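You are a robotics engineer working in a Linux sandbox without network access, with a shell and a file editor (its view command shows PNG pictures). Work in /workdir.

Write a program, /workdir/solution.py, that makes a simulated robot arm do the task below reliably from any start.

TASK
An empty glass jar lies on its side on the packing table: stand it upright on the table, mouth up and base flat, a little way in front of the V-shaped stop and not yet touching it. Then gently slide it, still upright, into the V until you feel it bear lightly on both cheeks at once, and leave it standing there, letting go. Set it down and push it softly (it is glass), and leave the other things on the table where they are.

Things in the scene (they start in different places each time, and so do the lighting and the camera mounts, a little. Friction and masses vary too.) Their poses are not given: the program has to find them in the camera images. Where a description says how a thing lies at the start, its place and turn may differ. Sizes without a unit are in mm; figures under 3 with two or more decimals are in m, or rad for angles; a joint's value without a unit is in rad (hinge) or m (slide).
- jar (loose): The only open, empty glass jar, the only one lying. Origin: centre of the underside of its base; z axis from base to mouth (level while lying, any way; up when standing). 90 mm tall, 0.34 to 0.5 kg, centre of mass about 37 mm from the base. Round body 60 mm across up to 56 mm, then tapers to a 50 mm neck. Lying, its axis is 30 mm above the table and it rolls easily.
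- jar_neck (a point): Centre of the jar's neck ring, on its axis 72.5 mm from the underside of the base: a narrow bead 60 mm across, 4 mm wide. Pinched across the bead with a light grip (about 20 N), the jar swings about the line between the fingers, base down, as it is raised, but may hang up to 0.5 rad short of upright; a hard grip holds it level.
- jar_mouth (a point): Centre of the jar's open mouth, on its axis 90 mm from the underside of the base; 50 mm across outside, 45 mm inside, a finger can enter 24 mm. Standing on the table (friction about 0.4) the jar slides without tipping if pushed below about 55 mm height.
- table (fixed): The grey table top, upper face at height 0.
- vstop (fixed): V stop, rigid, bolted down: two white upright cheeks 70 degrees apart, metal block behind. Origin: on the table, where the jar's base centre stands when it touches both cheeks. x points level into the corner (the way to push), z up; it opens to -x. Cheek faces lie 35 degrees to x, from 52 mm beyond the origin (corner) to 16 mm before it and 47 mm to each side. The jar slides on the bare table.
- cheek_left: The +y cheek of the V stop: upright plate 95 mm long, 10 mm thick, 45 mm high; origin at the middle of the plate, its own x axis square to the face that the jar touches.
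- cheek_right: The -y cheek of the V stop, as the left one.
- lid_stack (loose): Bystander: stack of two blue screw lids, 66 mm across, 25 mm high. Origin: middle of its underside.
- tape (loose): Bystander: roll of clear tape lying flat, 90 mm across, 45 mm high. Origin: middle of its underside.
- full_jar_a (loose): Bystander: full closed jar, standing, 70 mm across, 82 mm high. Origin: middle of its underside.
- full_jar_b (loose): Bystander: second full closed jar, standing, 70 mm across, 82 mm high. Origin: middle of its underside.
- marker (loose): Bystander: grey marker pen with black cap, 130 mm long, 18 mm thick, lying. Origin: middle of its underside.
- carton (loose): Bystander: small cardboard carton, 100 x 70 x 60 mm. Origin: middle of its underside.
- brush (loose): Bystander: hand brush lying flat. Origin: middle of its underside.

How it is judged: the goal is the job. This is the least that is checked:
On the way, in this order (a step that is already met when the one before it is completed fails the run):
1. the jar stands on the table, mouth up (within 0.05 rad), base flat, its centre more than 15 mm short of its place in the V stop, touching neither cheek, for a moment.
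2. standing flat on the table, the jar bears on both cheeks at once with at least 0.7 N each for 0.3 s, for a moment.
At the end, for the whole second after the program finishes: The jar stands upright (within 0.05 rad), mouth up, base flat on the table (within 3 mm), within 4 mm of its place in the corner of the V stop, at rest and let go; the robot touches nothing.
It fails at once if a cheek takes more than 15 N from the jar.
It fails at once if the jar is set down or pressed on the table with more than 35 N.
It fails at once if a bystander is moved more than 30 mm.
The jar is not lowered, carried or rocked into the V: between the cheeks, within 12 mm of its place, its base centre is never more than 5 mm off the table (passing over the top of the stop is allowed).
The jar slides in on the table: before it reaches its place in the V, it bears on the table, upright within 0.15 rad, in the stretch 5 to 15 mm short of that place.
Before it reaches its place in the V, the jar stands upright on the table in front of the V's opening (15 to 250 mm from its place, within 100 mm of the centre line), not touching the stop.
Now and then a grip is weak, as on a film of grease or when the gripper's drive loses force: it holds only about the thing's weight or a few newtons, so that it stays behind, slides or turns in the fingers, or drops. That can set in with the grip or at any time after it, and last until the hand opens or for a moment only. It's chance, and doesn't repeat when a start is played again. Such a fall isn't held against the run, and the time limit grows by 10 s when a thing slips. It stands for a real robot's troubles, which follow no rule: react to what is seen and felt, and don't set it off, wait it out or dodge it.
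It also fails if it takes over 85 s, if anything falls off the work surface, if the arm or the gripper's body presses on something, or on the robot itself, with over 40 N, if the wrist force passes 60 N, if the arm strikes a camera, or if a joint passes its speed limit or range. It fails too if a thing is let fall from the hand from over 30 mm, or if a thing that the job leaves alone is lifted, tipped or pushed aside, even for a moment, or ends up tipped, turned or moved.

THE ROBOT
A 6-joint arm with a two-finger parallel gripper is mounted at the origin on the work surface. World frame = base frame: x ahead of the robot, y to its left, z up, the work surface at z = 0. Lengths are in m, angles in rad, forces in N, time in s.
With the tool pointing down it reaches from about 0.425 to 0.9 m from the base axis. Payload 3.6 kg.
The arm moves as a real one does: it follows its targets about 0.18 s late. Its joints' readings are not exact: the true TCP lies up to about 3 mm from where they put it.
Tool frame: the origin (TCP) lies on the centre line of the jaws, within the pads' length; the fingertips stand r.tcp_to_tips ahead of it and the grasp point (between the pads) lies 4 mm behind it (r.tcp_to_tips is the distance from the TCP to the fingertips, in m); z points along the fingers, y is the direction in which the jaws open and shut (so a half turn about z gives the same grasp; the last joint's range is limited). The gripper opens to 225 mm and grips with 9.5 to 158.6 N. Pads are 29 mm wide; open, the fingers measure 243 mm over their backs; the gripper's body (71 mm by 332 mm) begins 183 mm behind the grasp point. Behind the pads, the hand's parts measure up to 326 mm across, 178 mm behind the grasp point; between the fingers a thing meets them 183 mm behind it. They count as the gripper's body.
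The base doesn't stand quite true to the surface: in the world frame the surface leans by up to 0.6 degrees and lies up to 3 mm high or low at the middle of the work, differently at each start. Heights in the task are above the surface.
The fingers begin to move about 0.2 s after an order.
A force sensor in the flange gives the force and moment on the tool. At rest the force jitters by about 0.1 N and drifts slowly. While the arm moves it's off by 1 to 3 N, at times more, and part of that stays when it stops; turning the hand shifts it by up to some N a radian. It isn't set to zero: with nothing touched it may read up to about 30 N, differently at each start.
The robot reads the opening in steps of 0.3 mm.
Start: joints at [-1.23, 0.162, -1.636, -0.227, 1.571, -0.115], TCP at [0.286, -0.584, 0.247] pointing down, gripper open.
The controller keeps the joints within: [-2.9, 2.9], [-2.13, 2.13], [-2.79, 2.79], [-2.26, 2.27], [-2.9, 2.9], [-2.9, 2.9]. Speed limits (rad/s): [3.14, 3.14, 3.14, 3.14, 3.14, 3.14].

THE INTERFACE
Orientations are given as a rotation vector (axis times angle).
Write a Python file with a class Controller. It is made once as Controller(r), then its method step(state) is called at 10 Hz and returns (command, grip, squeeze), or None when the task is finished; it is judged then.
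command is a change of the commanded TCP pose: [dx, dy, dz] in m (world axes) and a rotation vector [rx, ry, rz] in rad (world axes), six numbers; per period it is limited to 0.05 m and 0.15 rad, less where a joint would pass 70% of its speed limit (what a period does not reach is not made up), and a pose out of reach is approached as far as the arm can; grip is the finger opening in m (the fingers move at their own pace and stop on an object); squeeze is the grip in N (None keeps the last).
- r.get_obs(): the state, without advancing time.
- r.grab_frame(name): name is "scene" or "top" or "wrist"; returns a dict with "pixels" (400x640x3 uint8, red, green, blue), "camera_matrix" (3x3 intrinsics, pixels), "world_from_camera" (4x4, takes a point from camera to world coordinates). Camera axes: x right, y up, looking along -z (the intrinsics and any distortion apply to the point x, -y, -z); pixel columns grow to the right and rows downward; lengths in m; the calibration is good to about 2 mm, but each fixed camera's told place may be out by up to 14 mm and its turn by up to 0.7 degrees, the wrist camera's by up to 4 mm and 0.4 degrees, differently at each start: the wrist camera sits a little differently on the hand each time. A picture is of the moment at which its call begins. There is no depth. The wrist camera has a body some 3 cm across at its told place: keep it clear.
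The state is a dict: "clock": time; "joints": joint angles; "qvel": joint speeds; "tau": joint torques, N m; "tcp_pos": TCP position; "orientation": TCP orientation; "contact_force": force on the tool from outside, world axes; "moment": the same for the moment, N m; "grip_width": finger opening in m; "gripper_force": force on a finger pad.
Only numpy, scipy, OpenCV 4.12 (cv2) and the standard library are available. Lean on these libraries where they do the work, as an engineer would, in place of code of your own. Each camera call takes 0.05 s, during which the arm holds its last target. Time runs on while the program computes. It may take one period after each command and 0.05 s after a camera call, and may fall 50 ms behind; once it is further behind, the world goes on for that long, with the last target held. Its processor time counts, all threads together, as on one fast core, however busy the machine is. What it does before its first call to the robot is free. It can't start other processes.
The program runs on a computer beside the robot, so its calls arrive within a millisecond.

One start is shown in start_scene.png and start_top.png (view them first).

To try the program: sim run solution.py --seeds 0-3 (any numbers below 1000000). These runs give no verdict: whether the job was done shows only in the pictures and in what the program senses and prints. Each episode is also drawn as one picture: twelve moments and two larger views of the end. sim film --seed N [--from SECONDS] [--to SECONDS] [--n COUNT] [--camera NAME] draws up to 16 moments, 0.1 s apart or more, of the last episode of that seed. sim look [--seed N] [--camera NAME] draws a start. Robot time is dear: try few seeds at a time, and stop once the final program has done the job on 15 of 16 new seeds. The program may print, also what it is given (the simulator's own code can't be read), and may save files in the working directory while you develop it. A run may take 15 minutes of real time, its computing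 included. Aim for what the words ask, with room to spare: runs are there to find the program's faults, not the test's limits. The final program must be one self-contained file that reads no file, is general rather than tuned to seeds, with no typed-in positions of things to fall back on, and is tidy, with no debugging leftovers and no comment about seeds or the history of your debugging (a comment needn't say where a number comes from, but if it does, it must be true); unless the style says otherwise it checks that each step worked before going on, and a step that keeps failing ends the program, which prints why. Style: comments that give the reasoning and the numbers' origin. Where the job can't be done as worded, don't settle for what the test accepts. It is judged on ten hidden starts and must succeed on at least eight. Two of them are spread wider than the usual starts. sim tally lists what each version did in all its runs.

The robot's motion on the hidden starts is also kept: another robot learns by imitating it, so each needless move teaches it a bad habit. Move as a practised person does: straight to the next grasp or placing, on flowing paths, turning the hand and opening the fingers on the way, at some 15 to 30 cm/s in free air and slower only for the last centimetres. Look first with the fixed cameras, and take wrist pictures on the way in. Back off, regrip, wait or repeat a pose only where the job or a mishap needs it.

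```bash
cd /workdir; ls -la; sim --help; nproc; python3 -c "import scipy,numpy;print(scipy.__version__,numpy.__version__)"
```

View /workdir/start_scene.png

View /workdir/start_top.png

```text
total 764
drwxr-xr-x  3 agent agent   4096 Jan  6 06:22 .
drwxr-xr-x 23 root  root    4096 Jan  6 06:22 ..
drwxr-xr-x  2 agent agent   4096 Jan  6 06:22 pics
-rw-r--r--  1 agent agent 380057 Jan  1  1970 start_scene.png
-rw-r--r--  1 agent agent 388766 Jan  1  1970 start_top.png
usage: sim [-h] {run,look,film,tally} ...

positional arguments:
  {run,look,film,tally}

options:
  -h, --help            show this help message and exit
4
1.16.1 2.3.5
```

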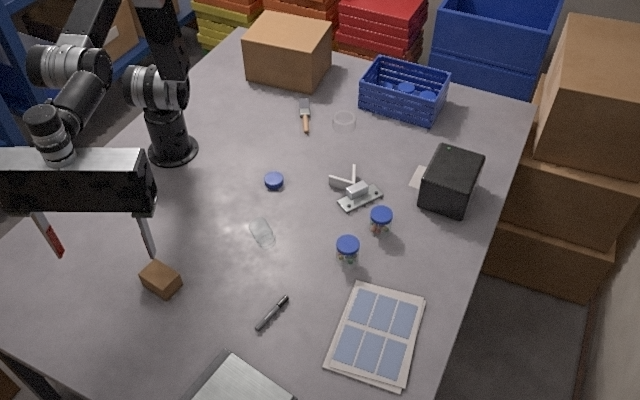

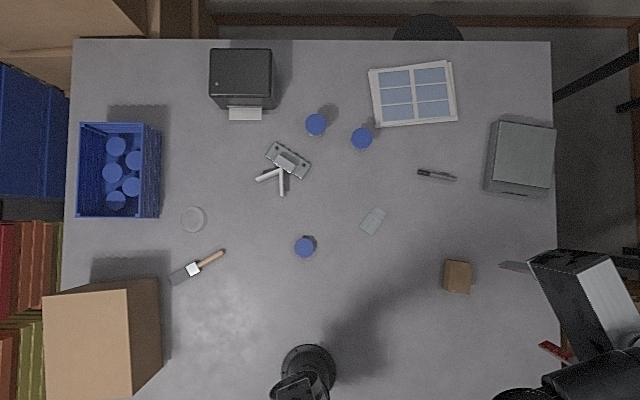

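```bash
cd /workdir; for c in run look film tally; do sim $c --help; done; sim look --seed 1; ls pics; sim look --seed 1 --camera wrist; ls pics; python3 -c "import matplotlib, PIL"
```

```text
usage: sim run [-h] [--seeds SEEDS] [--film] program

positional arguments:
  program

options:
  -h, --help     show this help message and exit
  --seeds SEEDS
  --film
usage: sim look [-h] [--seed SEED] [--camera CAMERA]

options:
  -h, --help       show this help message and exit
  --seed SEED
  --camera CAMERA
usage: sim film [-h] [--seed SEED] [--from START] [--to STOP] [--n N]
                [--camera CAMERA]

options:
  -h, --help       show this help message and exit
  --seed SEED
  --from START
  --to STOP
  --n N
  --camera CAMERA
usage: sim tally [-h] [program]

positional arguments:
  program

options:
  -h, --help  show this help message and exit
picture: /workdir/pics/look_1.png
look_1.png
picture: /workdir/pics/look_2.png
look_1.png
look_2.png
Traceback (most recent call last):
  File "<string>", line 1, in <module>
    import matplotlib, PIL
ModuleNotFoundError: No module named 'matplotlib'
```

```bash
cd /workdir; mkdir -p data; cat > grab.py <<'E'
import numpy as np, pickle, os, glob
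class Controller:
    def __init__(s,r):
        s.r=r
        n=len(glob.glob('data/s_*.pkl'))
        d={c:[r.grab_frame(c) for _ in range(2)] for c in ('scene','top','wrist')}
        d['obs']=r.get_obs()
        pickle.dump(d,open('data/s_%03d.pkl'%n,'wb'))
        if n==0:
            print([a for a in dir(r) if not a.startswith('_')], r.tcp_to_tips)
            print(d['obs'])
            for c in ('scene','top','wrist'): print(c,{k:v for k,v in d[c][0].items() if k!='pixels'})
    def step(s,st): return None
E
time sim run grab.py --seeds 0-0; ls data
```

View /workdir/pics/look_1.png

View /workdir/pics/look_2.png

```text
seed 0: ran (1.6 s)
  peaks (forces smoothed over 0.04 s; joint_speed as a share of its limit): {'wrist_N': 0.28, 'joint_speed': 0.0}
  printed:
    ['Unreachable', 'get_obs', 'grab_frame', 'tcp_to_tips'] 0.008
    {'clock': 0.3, 'joints': array([-1.23033562,  0.16184548, -1.63631912, -0.22640832,  1.57083283,
           -0.11528125]), 'qvel': array([-0.00095261,  0.00015806,  0.00091145,  0.00085785, -0.00079754,
           -0.00155607]), 'tau': array([-1.37378253e-01, -6.19459809e+01,  4.08444173e+01, -1.10767725e+01,
            4.81541733e-03, -1.12102528e-03]), 'tcp_pos': array([ 0.2860235 , -0.58337729,  0.2460131 ]), 'orientation': array([-2.66531680e+00,  1.66185189e+00,  1.14332988e-03]), 'contact_force': array([  6.76634799,  13.17248866, -21.90703036]), 'moment': array([ 0.42887105, -0.02735651,  0.11769688]), 'gripper_force': 0.0, 'grip_width': 0.224924}
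    scene {'camera_matrix': array([[542.07589756,   0.        , 316.25596974],
           [  0.        , 542.07589756, 198.84234312],
           [  0.        ,   0.        ,   1.        ]]), 'world_from_camera': array([[ 0.88681621, -0.33888129,  0.31419179,  1.14202326],
           [ 0.46211948,  0.6479404 , -0.60549057, -1.08674567],
           [ 0.00161187,  0.682153  ,  0.73120769,  1.36574354],
           [ 0.        ,  0.        ,  0.        ,  1.        ]])}
    top {'camera_matrix': array([[344.48191628,   0.        , 315.90166959],
           [  0.        , 344.48191628, 198.36347243],
           [  0.        ,   0.        ,   1.        ]]), 'world_from_camera': array([[-0.01304019,  0.99754754, -0.06876676,  0.52285829],
           [-0.99990683, -0.01328673, -0.00312906, -0.03006849],
           [-0.00403507,  0.06871955,  0.99762786,  1.19408038],
           [ 0.        ,  0.        ,  0.        ,  1.        ]])}
    wrist {'camera_matrix': array([[346.19169083,   0.        , 321.11365598],
           [  0.        , 346.19169083, 198.81772533],
           [  0.        ,   0.        ,   1.        ]]), 'world_from_camera': array([[-8.97849820e-01,  4.31005615e-01,  8.99992272e-02,
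             3.40125913e-01],
           [-4.40301602e-01, -8.79100603e-01, -1.82528433e-01,
            -6.49401621e-01],
           [ 4.47595269e-04, -2.03509925e-01,  9.79072781e-01,
             5.31582129e-01],
           [ 0.00000000e+00,  0.00000000e+00,  0.00000000e+00,
             1.00000000e+00]])}
1 run
s_000.pkl

real	0m12.662s
user	0m0.109s
sys	0m0.023s
```

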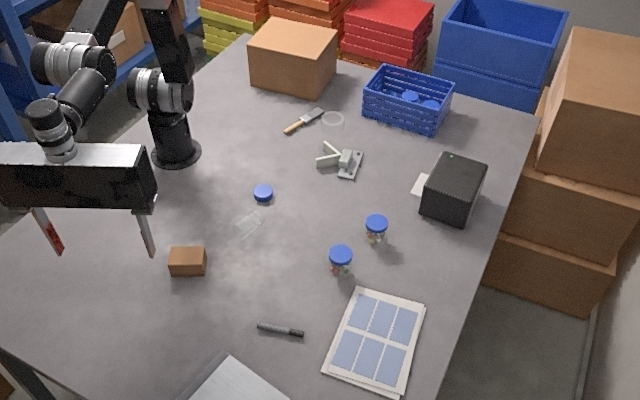

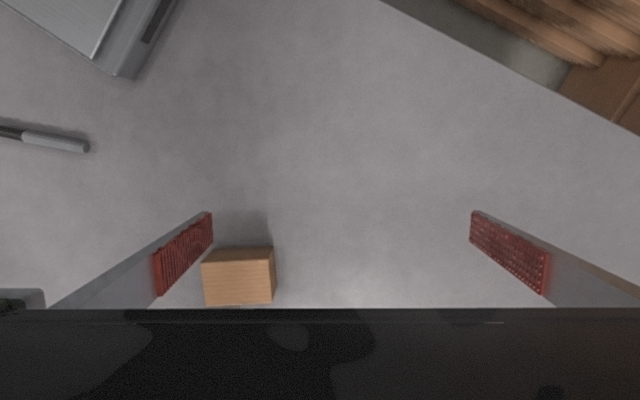

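```bash
cd /workdir; for s in $(seq 1 19); do sim run grab.py --seeds $s-$s | head -1; done; ls data
cat > m.py <<'E'
import pickle,cv2,numpy as np,glob
def ortho(f,z,x0=0.2,x1=1.0,y0=-0.55,y1=0.55,res=0.002):
    xs=np.arange(x1,x0,-res);ys=np.arange(y1,y0,-res)
    X,Y=np.meshgrid(xs,ys,indexing='ij')
    P=np.stack([X,Y,np.full_like(X,z)],-1)
    T=f['world_from_camera'];K=f['camera_matrix']
    c=(P-T[:3,3])@T[:3,:3]
    u=K[0,0]*c[...,0]/-c[...,2]+K[0,2];v=K[1,1]*-c[...,1]/-c[...,2]+K[1,2]
    return cv2.remap(f['pixels'],u.astype('f4'),v.astype('f4'),cv2.INTER_CUBIC)
if __name__=='__main__':
  ims=[]
  for p in sorted(glob.glob('data/s_*.pkl')):
    d=pickle.load(open(p,'rb'))
    im=ortho(d['top'][0],0.03,res=0.0022)[...,::-1].copy()
    cv2.putText(im,p[7:10],(5,20),0,0.7,(0,255,255),2)
    ims.append(im)
  cv2.imwrite('pics/m.png',np.vstack([np.hstack(ims[i:i+4]) for i in range(0,20,4)]))
E
python3 m.py
```

View /workdir/pics/m.png

```text
seed 1: ran (1.6 s)
seed 2: ran (1.6 s)
seed 3: ran (1.6 s)
seed 4: ran (1.6 s)
seed 5: ran (1.6 s)
seed 6: ran (1.6 s)
seed 7: ran (1.6 s)
seed 8: ran (1.6 s)
seed 9: ran (1.6 s)
seed 10: ran (1.6 s)
seed 11: ran (1.6 s)
seed 12: ran (1.6 s)
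seed 13: ran (1.6 s)
seed 14: ran (1.6 s)
seed 15: ran (1.6 s)
seed 16: ran (1.6 s)
seed 17: ran (1.6 s)
seed 18: ran (1.6 s)
seed 19: ran (1.6 s)
s_000.pkl
s_001.pkl
s_002.pkl
s_003.pkl
s_004.pkl
s_005.pkl
s_006.pkl
s_007.pkl
s_008.pkl
s_009.pkl
s_010.pkl
s_011.pkl
s_012.pkl
s_013.pkl
s_014.pkl
s_015.pkl
s_016.pkl
s_017.pkl
s_018.pkl
s_019.pkl
```

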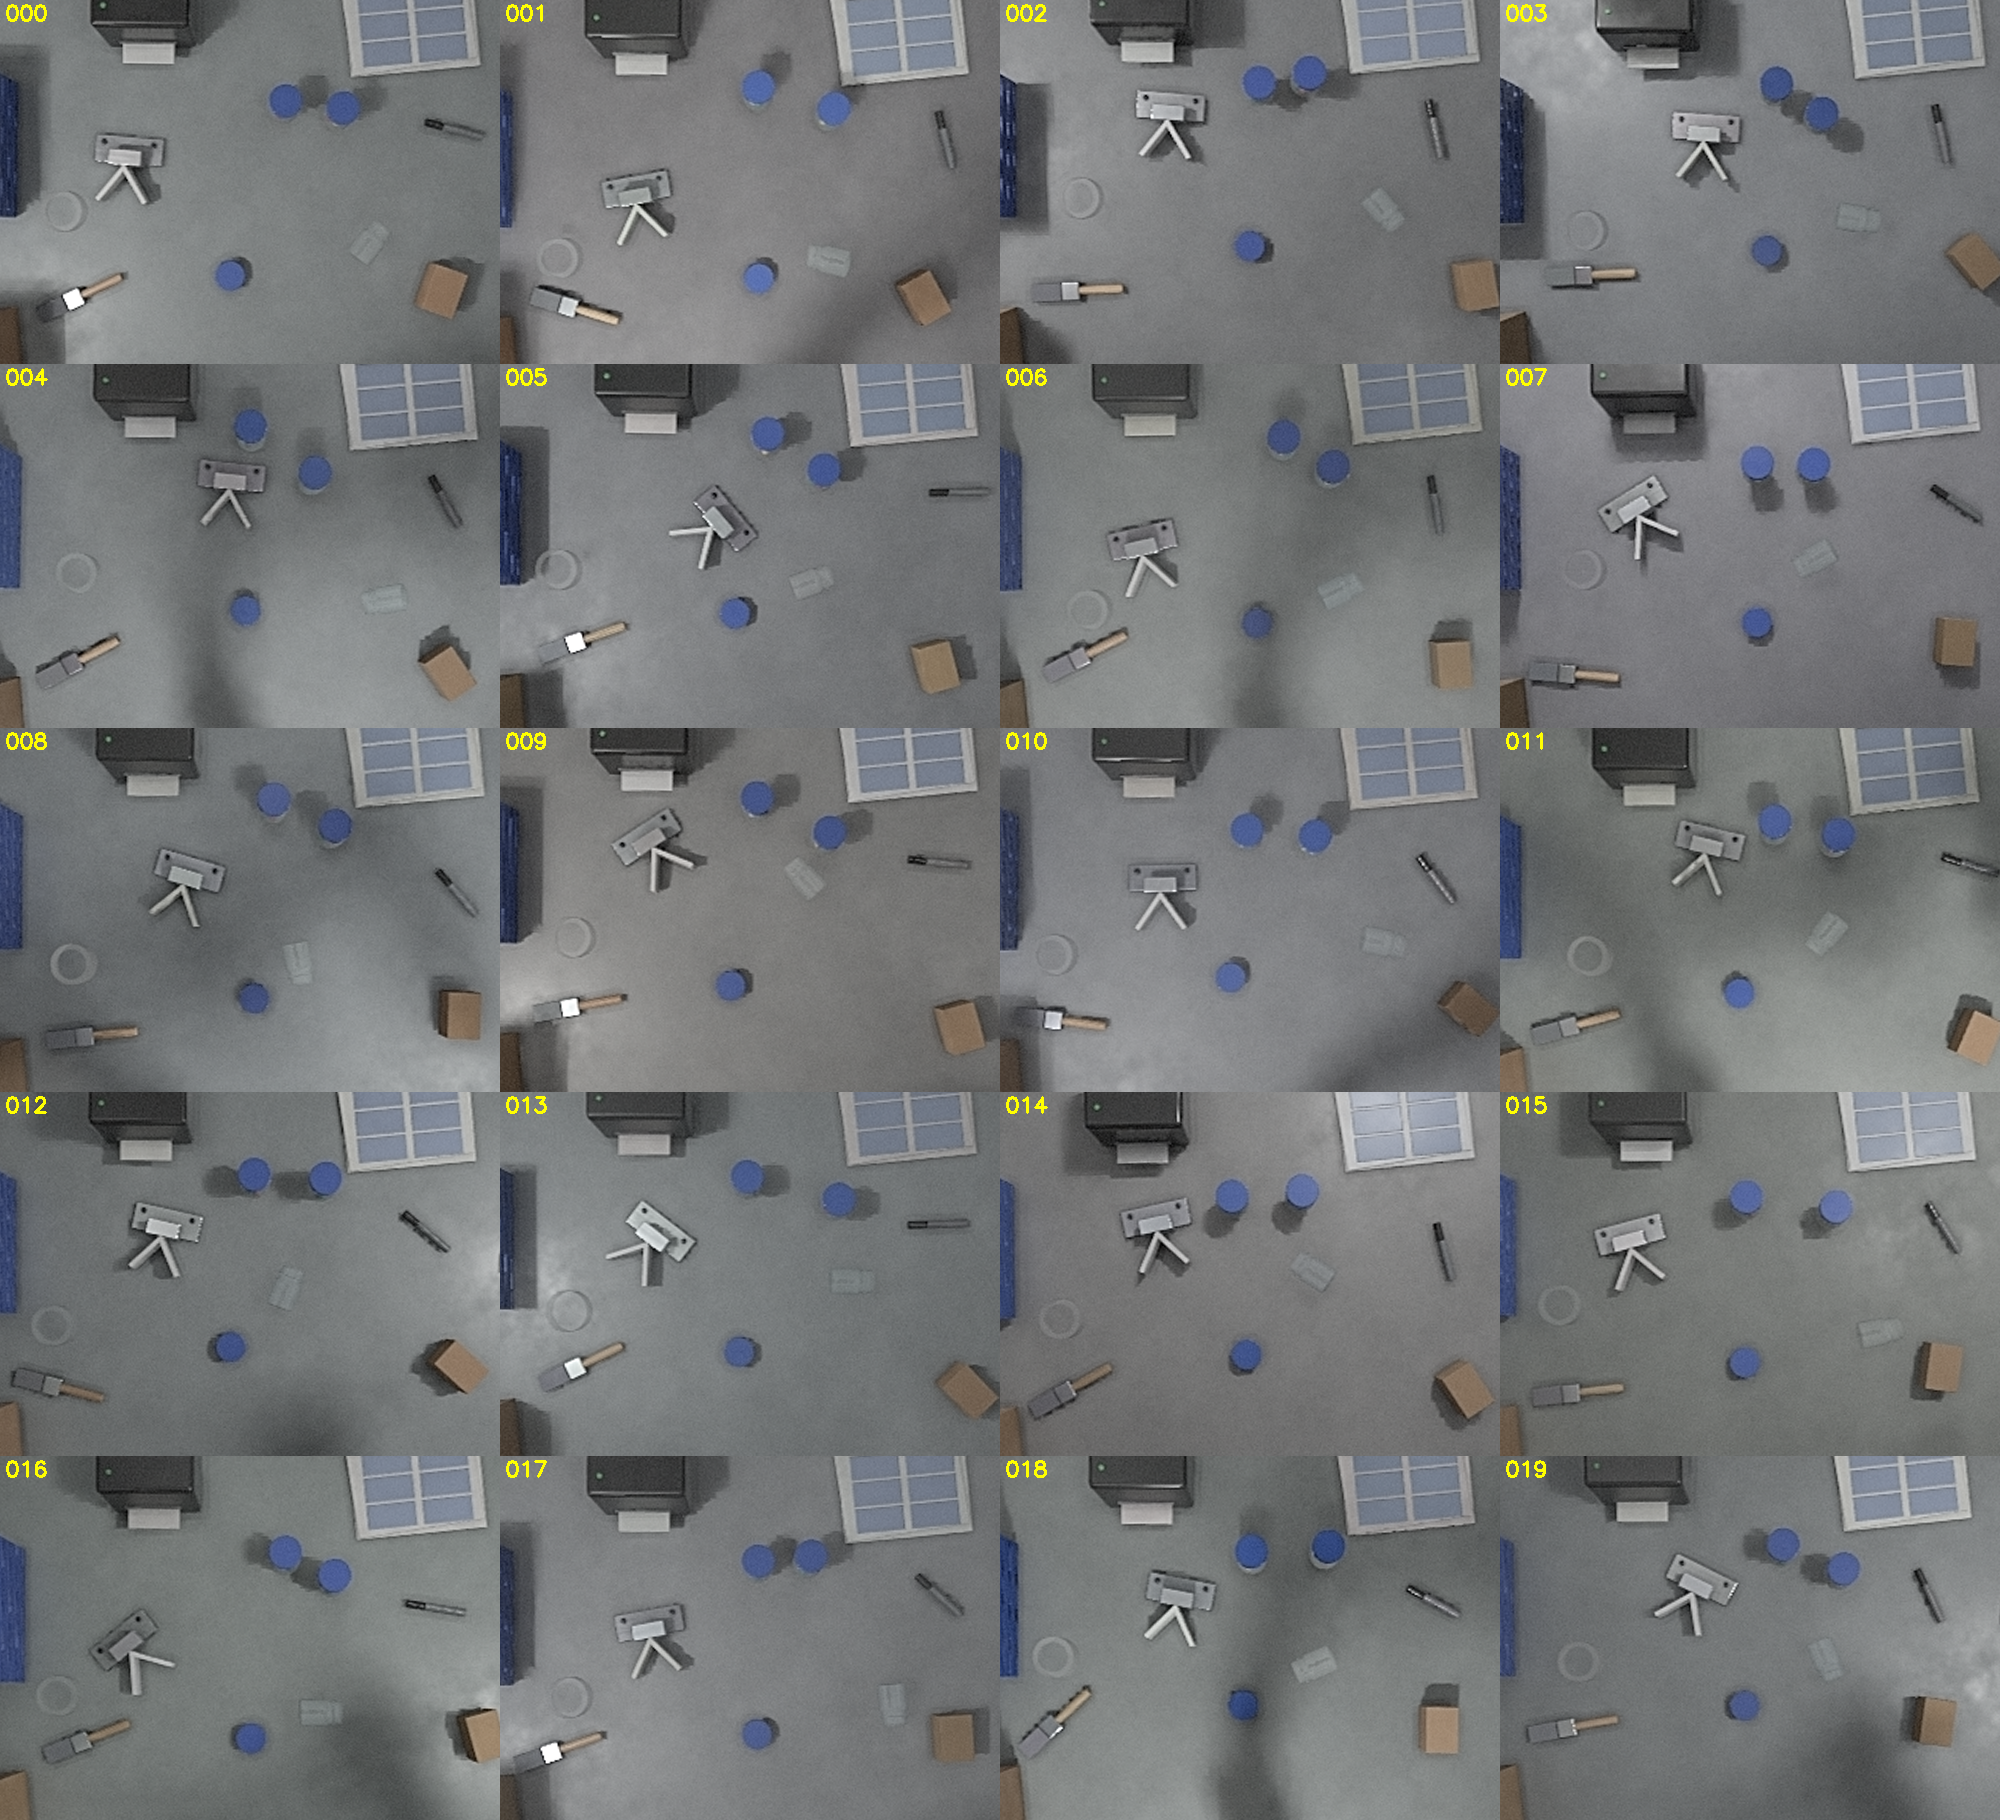

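```bash
cd /workdir; cat > z.py <<'E'
from m import *
J=[(370,243),(329,261),(383,209),(358,217),(384,234),(312,218),(340,226),(315,194),(298,234),(305,150),(383,214),(327,205),(287,195),(352,188),(313,180),(379,240),(320,256),(392,247),(314,208),(326,202)]
rows=[]
for i,(u,v) in enumerate(J):
    d=pickle.load(open('data/s_%03d.pkl'%i,'rb'))
    x=1-v*.0022;y=.55-u*.0022
    o=[]
    for c in('top','scene'):
        im=np.mean([ortho(f,0.03,x-.1,x+.1,y-.1,y+.1,.001)[:200,:200].astype('f4') for f in d[c]],0)
        m=np.median(im.reshape(-1,3),0)
        o.append(np.clip(128+(im-m)*4,0,255)[...,::-1].astype('u1'))
    rows.append(np.hstack(o))
cv2.imwrite('pics/m.png',np.vstack([np.hstack(rows[i:i+4]) for i in range(0,20,4)]))
d=pickle.load(open('data/s_000.pkl','rb'))
print([np.std(d[c][0]['pixels'].astype(float)-d[c][1]['pixels']) for c in ('top','scene','wrist')])
E
python3 z.py
```

View /workdir/pics/m.png

```text
[np.float64(5.426117576169202), np.float64(3.683109939359987), np.float64(2.9490949709630128)]
```

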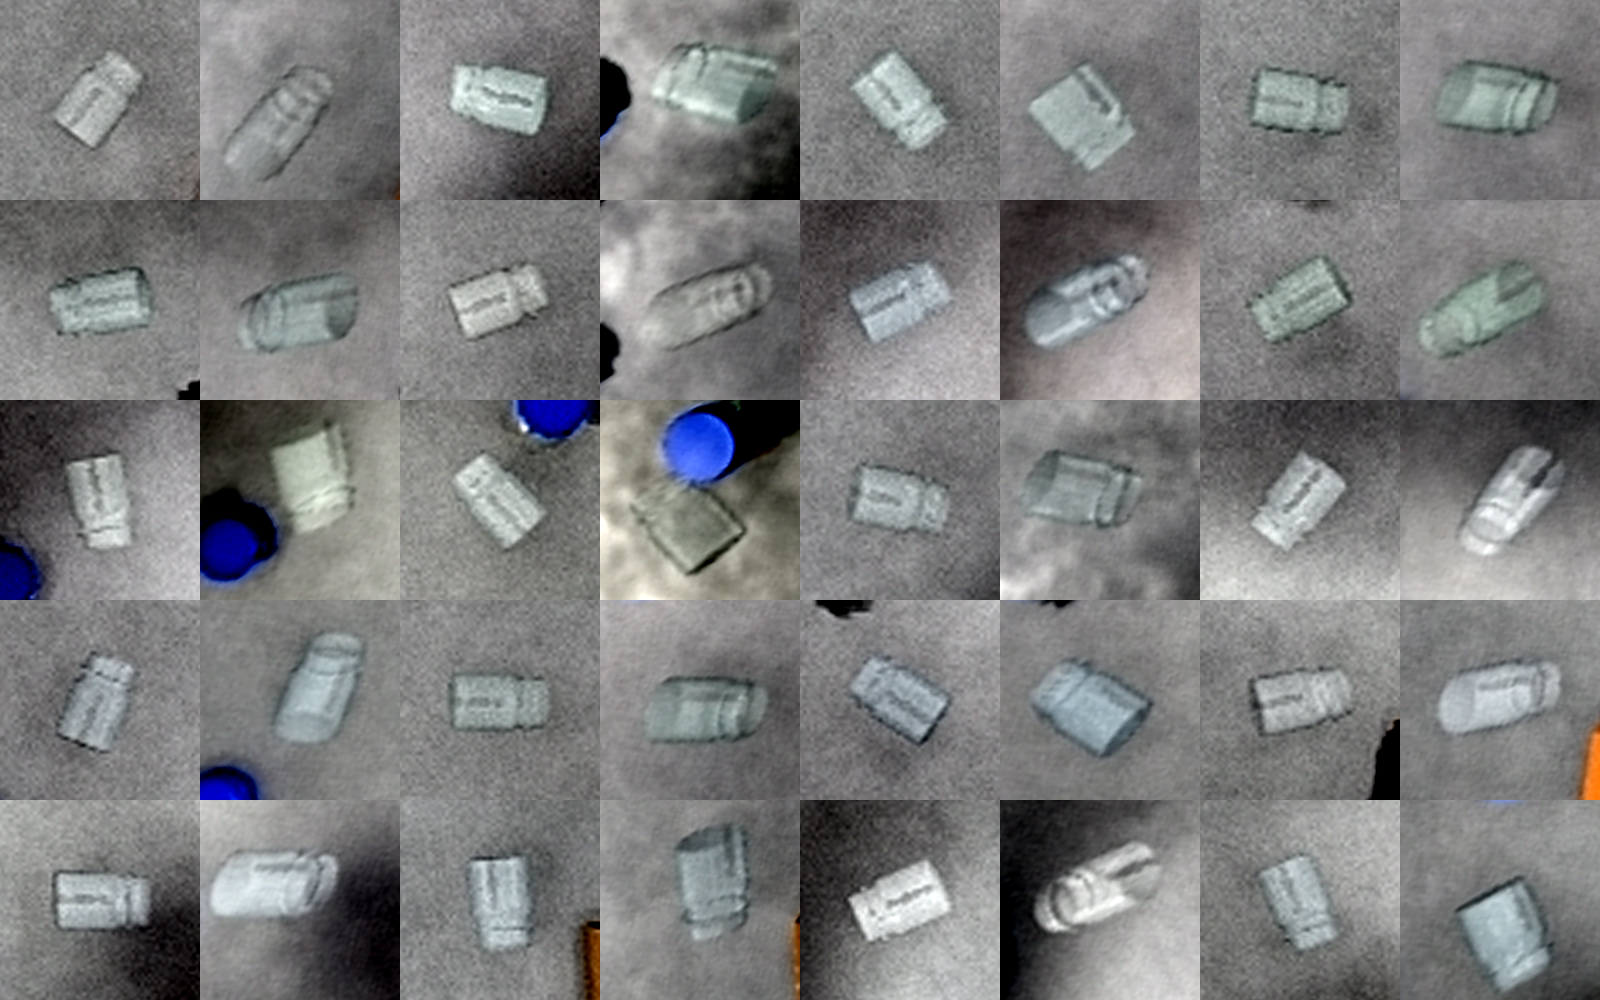

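```bash
cd /workdir; cat > c.py <<'E'
from m import *
from scipy.spatial.transform import Rotation as Rot
np.set_printoptions(precision=4,suppress=True,linewidth=160)
crops=[]
for i in range(20):
    d=pickle.load(open('data/s_%03d.pkl'%i,'rb'))
    o=d['obs'];R=Rot.from_rotvec(o['orientation']).as_matrix()
    T=d['wrist'][1]['world_from_camera'];K=d['wrist'][1]['camera_matrix']
    print(i,R.T@(T[:3,3]-o['tcp_pos']),Rot.from_matrix(R.T@T[:3,:3]).as_euler('xyz'),K[0,0].round(1),K[:2,2],o['tcp_pos'],d['top'][0]['world_from_camera'][:3,3])
    im=d['wrist'][1]['pixels'][...,::-1]
    if i<8: crops.append(cv2.resize(np.hstack([im[195:305,135:235],im[195:305,455:555]]),None,fx=2.5,fy=2.5,interpolation=cv2.INTER_CUBIC))
cv2.imwrite('pics/m.png',np.vstack([np.hstack(crops[i:i+2]) for i in range(0,8,2)]))
E
python3 c.py
```

View /workdir/pics/m.png

```text
0 [ 0.0828 -0.0196 -0.2856] [2.9376 0.0006 1.5706] 346.2 [321.1137 198.8177] [ 0.286  -0.5834  0.246 ] [ 0.5229 -0.0301  1.1941]
1 [ 0.0828 -0.0195 -0.2856] [2.9375 0.0005 1.5707] 346.2 [321.1137 198.8177] [ 0.286  -0.5834  0.246 ] [ 0.5052 -0.0092  1.2068]
2 [ 0.0828 -0.0195 -0.2856] [2.9376 0.0006 1.5707] 346.2 [321.1137 198.8177] [ 0.286  -0.5834  0.246 ] [ 0.5115 -0.0052  1.2198]
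3 [ 0.0828 -0.0195 -0.2856] [2.9376 0.0006 1.5707] 346.2 [321.1137 198.8177] [ 0.2861 -0.5834  0.246 ] [ 0.5137 -0.0165  1.2166]
4 [ 0.0828 -0.0195 -0.2856] [2.9376 0.0006 1.5706] 346.2 [321.1137 198.8177] [ 0.286  -0.5834  0.246 ] [ 0.505  -0.022   1.2096]
5 [ 0.0828 -0.0195 -0.2856] [2.9376 0.0006 1.5707] 346.2 [321.1137 198.8177] [ 0.2861 -0.5834  0.246 ] [ 0.5096 -0.0109  1.1953]
6 [ 0.0828 -0.0195 -0.2856] [2.9375 0.0006 1.5707] 346.2 [321.1137 198.8177] [ 0.286  -0.5834  0.2461] [ 0.5416 -0.0267  1.207 ]
7 [ 0.0828 -0.0196 -0.2856] [2.9376 0.0005 1.5706] 346.2 [321.1137 198.8177] [ 0.286  -0.5834  0.246 ] [ 0.4844 -0.0332  1.1931]
8 [ 0.0828 -0.0195 -0.2856] [2.9376 0.0006 1.5707] 346.2 [321.1137 198.8177] [ 0.2861 -0.5834  0.246 ] [ 0.5354 -0.0068  1.2087]
9 [ 0.0828 -0.0196 -0.2856] [2.9376 0.0005 1.5706] 346.2 [321.1137 198.8177] [ 0.286  -0.5834  0.246 ] [ 0.523  -0.0043  1.2145]
10 [ 0.0828 -0.0196 -0.2856] [2.9375 0.0005 1.5706] 346.2 [321.1137 198.8177] [ 0.286  -0.5834  0.246 ] [ 0.5451 -0.0316  1.2199]
11 [ 0.0828 -0.0195 -0.2856] [2.9376 0.0005 1.5707] 346.2 [321.1137 198.8177] [ 0.286  -0.5834  0.246 ] [ 0.4973 -0.0167  1.217 ]
12 [ 0.0828 -0.0195 -0.2856] [2.9375 0.0005 1.5707] 346.2 [321.1137 198.8177] [ 0.286  -0.5834  0.246 ] [0.5069 0.0009 1.2007]
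13 [ 0.0828 -0.0195 -0.2856] [2.9376 0.0006 1.5707] 346.2 [321.1137 198.8177] [ 0.286  -0.5834  0.246 ] [ 0.5407 -0.0158  1.2199]
14 [ 0.0828 -0.0195 -0.2856] [2.9376 0.0006 1.5707] 346.2 [321.1137 198.8177] [ 0.286  -0.5834  0.246 ] [ 0.5238 -0.0013  1.2074]
15 [ 0.0828 -0.0195 -0.2856] [2.9375 0.0006 1.5707] 346.2 [321.1137 198.8177] [ 0.286  -0.5834  0.2461] [ 0.509  -0.0188  1.2149]
16 [ 0.0828 -0.0195 -0.2856] [2.9376 0.0006 1.5706] 346.2 [321.1137 198.8177] [ 0.286  -0.5834  0.246 ] [ 0.5063 -0.0302  1.2158]
17 [ 0.0828 -0.0195 -0.2856] [2.9376 0.0006 1.5707] 346.2 [321.1137 198.8177] [ 0.286  -0.5834  0.246 ] [ 0.5302 -0.0071  1.1991]
18 [ 0.0828 -0.0195 -0.2856] [2.9375 0.0006 1.5706] 346.2 [321.1137 198.8177] [ 0.2861 -0.5834  0.2461] [ 0.5122 -0.0325  1.2067]
19 [ 0.0828 -0.0195 -0.2857] [2.9376 0.0006 1.5707] 346.2 [321.1137 198.8177] [ 0.286  -0.5834  0.246 ] [ 0.5301 -0.0216  1.2046]
```

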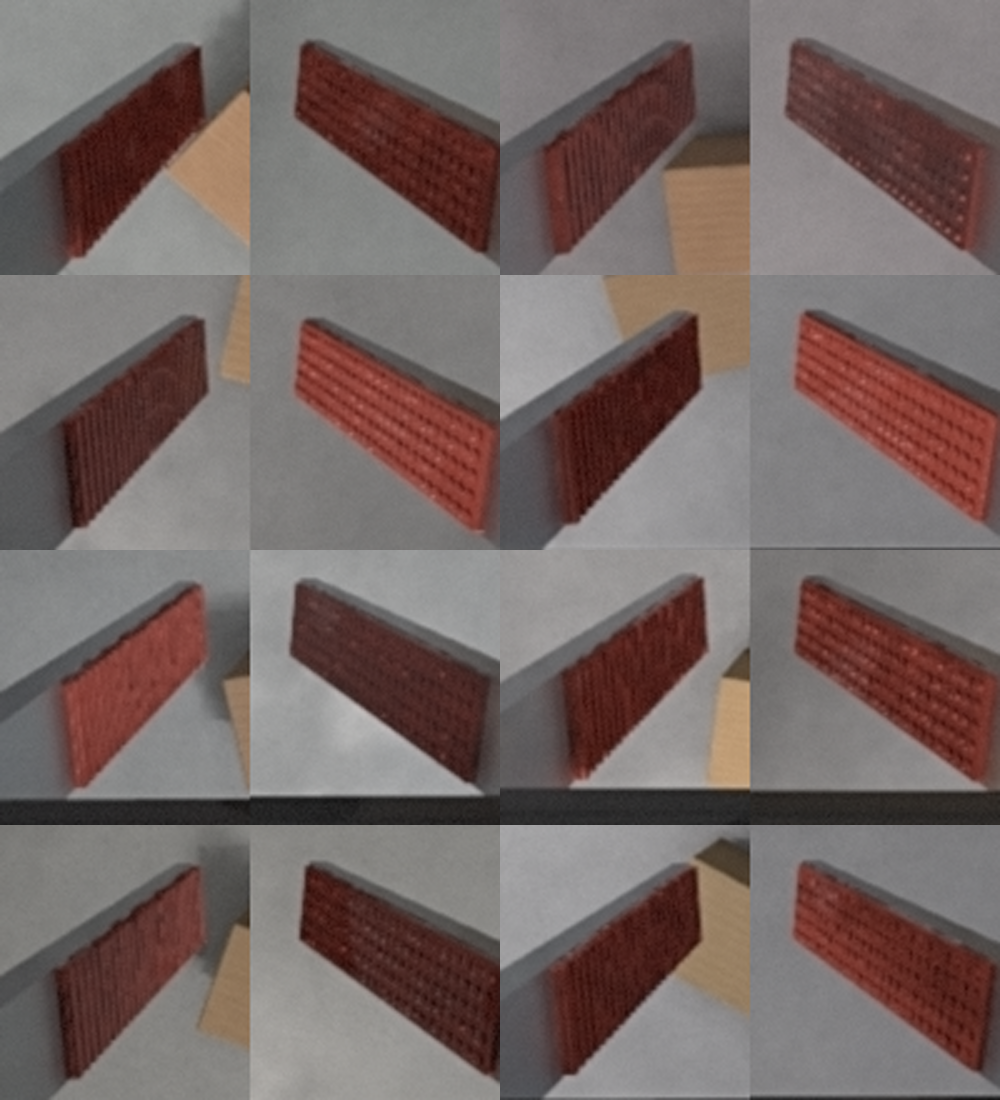

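```bash
cd /workdir; cat > coarse.py <<'E'
import numpy as np, cv2
cv2.setNumThreads(1)
def project(f,P):
    T,K=f['world_from_camera'],f['camera_matrix']
    c=(P-T[:3,3])@T[:3,:3]
    return np.stack([K[0,0]*c[...,0]/-c[...,2]+K[0,2],K[1,1]*c[...,1]/c[...,2]+K[1,2]],-1)
RES=0.003
XS=np.arange(0.25,0.95,RES);YS=np.arange(-0.55,0.55,RES)
def plan(f,z):
    X,Y=np.meshgrid(XS,YS,indexing='ij')
    uv=project(f,np.stack([X,Y,np.full_like(X,z)],-1)).astype('f4')
    im=cv2.remap(f['pixels'],uv,None,cv2.INTER_LINEAR,borderMode=cv2.BORDER_REPLICATE)
    bg=cv2.GaussianBlur(cv2.medianBlur(im,41).astype('f4'),(0,0),2)
    return np.log(im+8.0,dtype='f4')-np.log(bg+8)
PROF=np.array([[0,.028],[.002,.03],[.056,.03],[.066,.025],[.0703,.025],[.0705,.03],[.0745,.03],[.0747,.025],[.09,.025]])
def stencil(fn,yaw,n):
    g=(np.arange((2*n+1)*3)/3-n-1/3)*RES
    X,Y=np.meshgrid(g,g,indexing='ij');c,s=np.cos(yaw),np.sin(yaw)
    return cv2.resize(fn(c*X+s*Y,-s*X+c*Y).astype('f4'),(2*n+1,2*n+1),interpolation=cv2.INTER_AREA)
def jar(x,y): return np.abs(y)<np.interp(x+.045,PROF[:,0],PROF[:,1],left=0,right=0)
def vee(x,y):
    a=np.radians(35);x=x+.02-.0523;y=np.abs(y)
    t=-x*np.cos(a)+y*np.sin(a);n=x*np.sin(a)+y*np.cos(a)
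    return (n>0)&(n<.01)&(t>-.005)&(t<.083)
def bank(fn,N,n):
    out=[]
    for yaw in np.arange(N)*2*np.pi/N:
        t=stencil(fn,yaw,n)
        m=cv2.dilate((t>.3).astype('u1'),cv2.getStructuringElement(cv2.MORPH_ELLIPSE,(9,9))).astype('f4')
        k=(t-(t*m).sum()/m.sum())*m
        out.append((yaw,k/np.linalg.norm(k),m))
    return out
def search(F,B,floor):
    best=np.full(F.shape,-9,'f4');by=np.zeros(F.shape)
    for yaw,k,m in B:
        s1=cv2.filter2D(F,-1,m);s2=cv2.filter2D(F*F,-1,m)
        sc=cv2.filter2D(F,-1,k)/np.sqrt(s2-s1*s1/m.sum()+m.sum()*floor**2)
        u=sc>best;best[u]=sc[u];by[u]=yaw
    out=[]
    for _ in range(2):
        i,j=np.unravel_index(best.argmax(),best.shape)
        out.append((XS[i],YS[j],by[i,j],best[i,j]));cv2.circle(best,(j,i),22,-9,-1)
    return out
if __name__=='__main__':
    import pickle,time
    np.set_printoptions(precision=3,suppress=True,linewidth=160)
    BJ=bank(jar,36,22);BV=bank(vee,48,24);ims=[]
    for i in range(20):
        d=pickle.load(open('data/s_%03d.pkl'%i,'rb'));f=d['top'][0]
        t=time.time()
        D=plan(f,.03);L=D.mean(2);G=D[...,1]-D[...,0]
        a=search(L,BJ,.01);t1=time.time()-t;g=search(G,BJ,.005);c=search(L+2*G,BJ,.01)
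        v=search(plan(f,.045).min(2).clip(-0.05,1),BV,.05)
        print(i,np.array(a).ravel(),np.array(g)[:,3],np.array(c)[:,3],np.array(v).ravel(),round(t1,2))
        if i<6: ims.append(np.hstack([L*500+128,G*2000+128]).clip(0,255))
    cv2.imwrite('pics/m.png',np.vstack([np.hstack(ims[i:i+2]) for i in (0,2,4)]))
E
python3 coarse.py
```

View /workdir/pics/m.png

```text
0 [ 0.259  0.548  0.     0.724  0.472 -0.259  2.618  0.723] [0.762 0.741] [0.748 0.737] [ 0.589  0.278  6.152  0.804  0.88  -0.463  4.058  0.558] 1.15
1 [ 0.427 -0.172  1.396  0.81   0.859  0.254  4.712  0.622] [0.783 0.766] [0.858 0.737] [ 0.505  0.239  0.131  0.836  0.862 -0.439  4.058  0.514] 1.18
2 [ 0.538 -0.295  3.84   0.847  0.25   0.548  3.142  0.67 ] [0.807 0.749] [0.885 0.672] [ 0.688  0.185  0.     0.818  0.886 -0.463  4.189  0.55 ] 1.22
3 [0.25  0.548 1.745 0.619 0.871 0.203 4.712 0.581] [0.758 0.752] [0.696 0.685] [ 0.64   0.104  6.152  0.791  0.88  -0.475  4.189  0.537] 1.26
4 [ 0.796 -0.076  0.     0.614  0.478 -0.295  5.061  0.608] [0.757 0.751] [0.768 0.717] [ 0.676  0.05   6.152  0.843  0.859 -0.46   4.189  0.518] 1.2
5 [ 0.25   0.461  3.142  0.664  0.526 -0.133  2.094  0.66 ] [0.793 0.742] [0.69  0.685] [ 0.607  0.119  5.367  0.762  0.865 -0.457  4.058  0.539] 1.26
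6 [ 0.505 -0.199  5.236  0.754  0.853 -0.139  0.     0.599] [0.768 0.757] [0.823 0.631] [ 0.532  0.224  0.262  0.827  0.877 -0.466  4.058  0.495] 1.23
7 [ 0.25   0.548  4.712  0.727  0.742 -0.085  3.491  0.674] [0.797 0.747] [0.739 0.737] [ 0.625  0.218  0.524  0.847  0.859 -0.253  2.356  0.538] 1.24
8 [ 0.25   0.548  1.571  0.712  0.484 -0.106  3.316  0.698] [0.748 0.734] [0.752 0.701] [ 0.61   0.158  6.021  0.855  0.874 -0.472  4.189  0.492] 1.16
9 [ 0.67  -0.118  0.698  0.768  0.262  0.548  0.     0.629] [0.744 0.738] [0.814 0.664] [ 0.697  0.188  0.524  0.819  0.886 -0.457  4.058  0.539] 1.24
10 [ 0.253  0.548  0.     0.653  0.526 -0.295  4.538  0.651] [0.802 0.746] [0.742 0.696] [ 0.592  0.194  0.     0.857  0.868 -0.457  4.058  0.501] 1.2
11 [ 0.55  -0.166  2.443  0.778  0.565  0.548  0.     0.646] [0.762 0.733] [0.803 0.743] [ 0.676  0.11   6.021  0.856  0.841 -0.25   2.356  0.473] 1.22
12 [ 0.568 -0.085  2.618  0.634  0.394 -0.457  4.014  0.628] [0.798 0.758] [0.73  0.716] [ 0.637  0.203  6.021  0.827  0.856 -0.244  2.356  0.506] 1.16
13 [ 0.256  0.548  0.     0.726  0.589 -0.226  4.712  0.605] [0.74 0.74] [0.721 0.707] [ 0.631  0.251  5.629  0.748  0.889 -0.457  4.189  0.53 ] 1.13
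14 [ 0.262  0.548  0.     0.666  0.613 -0.136  4.014  0.607] [0.768 0.753] [0.724 0.641] [ 0.646  0.194  0.262  0.876  0.877 -0.451  4.189  0.559] 1.23
15 [ 0.259  0.548  0.     0.661  0.478 -0.289  1.92   0.646] [0.742 0.732] [0.687 0.669] [ 0.61   0.248  0.262  0.862  0.874 -0.454  4.189  0.553] 1.17
16 [ 0.436 -0.157  4.712  0.783  0.388 -0.511  3.316  0.583] [0.795 0.786] [0.829 0.645] [ 0.535  0.23   0.654  0.81   0.868 -0.478  4.189  0.502] 1.21
17 [ 0.454 -0.313  3.142  0.756  0.4   -0.448  4.887  0.615] [0.771 0.758] [0.818 0.703] [ 0.553  0.209  0.131  0.745  0.859 -0.448  4.058  0.537] 1.16
18 [ 0.541 -0.139  1.92   0.847  0.877  0.215  1.571  0.591] [0.748 0.745] [0.854 0.752] [ 0.622  0.17   6.152  0.785  0.874 -0.451  4.189  0.521] 1.21
19 [ 0.553 -0.169  3.491  0.646  0.727  0.107  4.363  0.593] [0.765 0.757] [0.737 0.661] [ 0.658  0.146  5.89   0.822  0.886 -0.445  4.189  0.521] 1.22
[ WARN:0@109.195] global loadsave.cpp:1063 imwrite_ Unsupported depth image for selected encoder is fallbacked to CV_8U.
```

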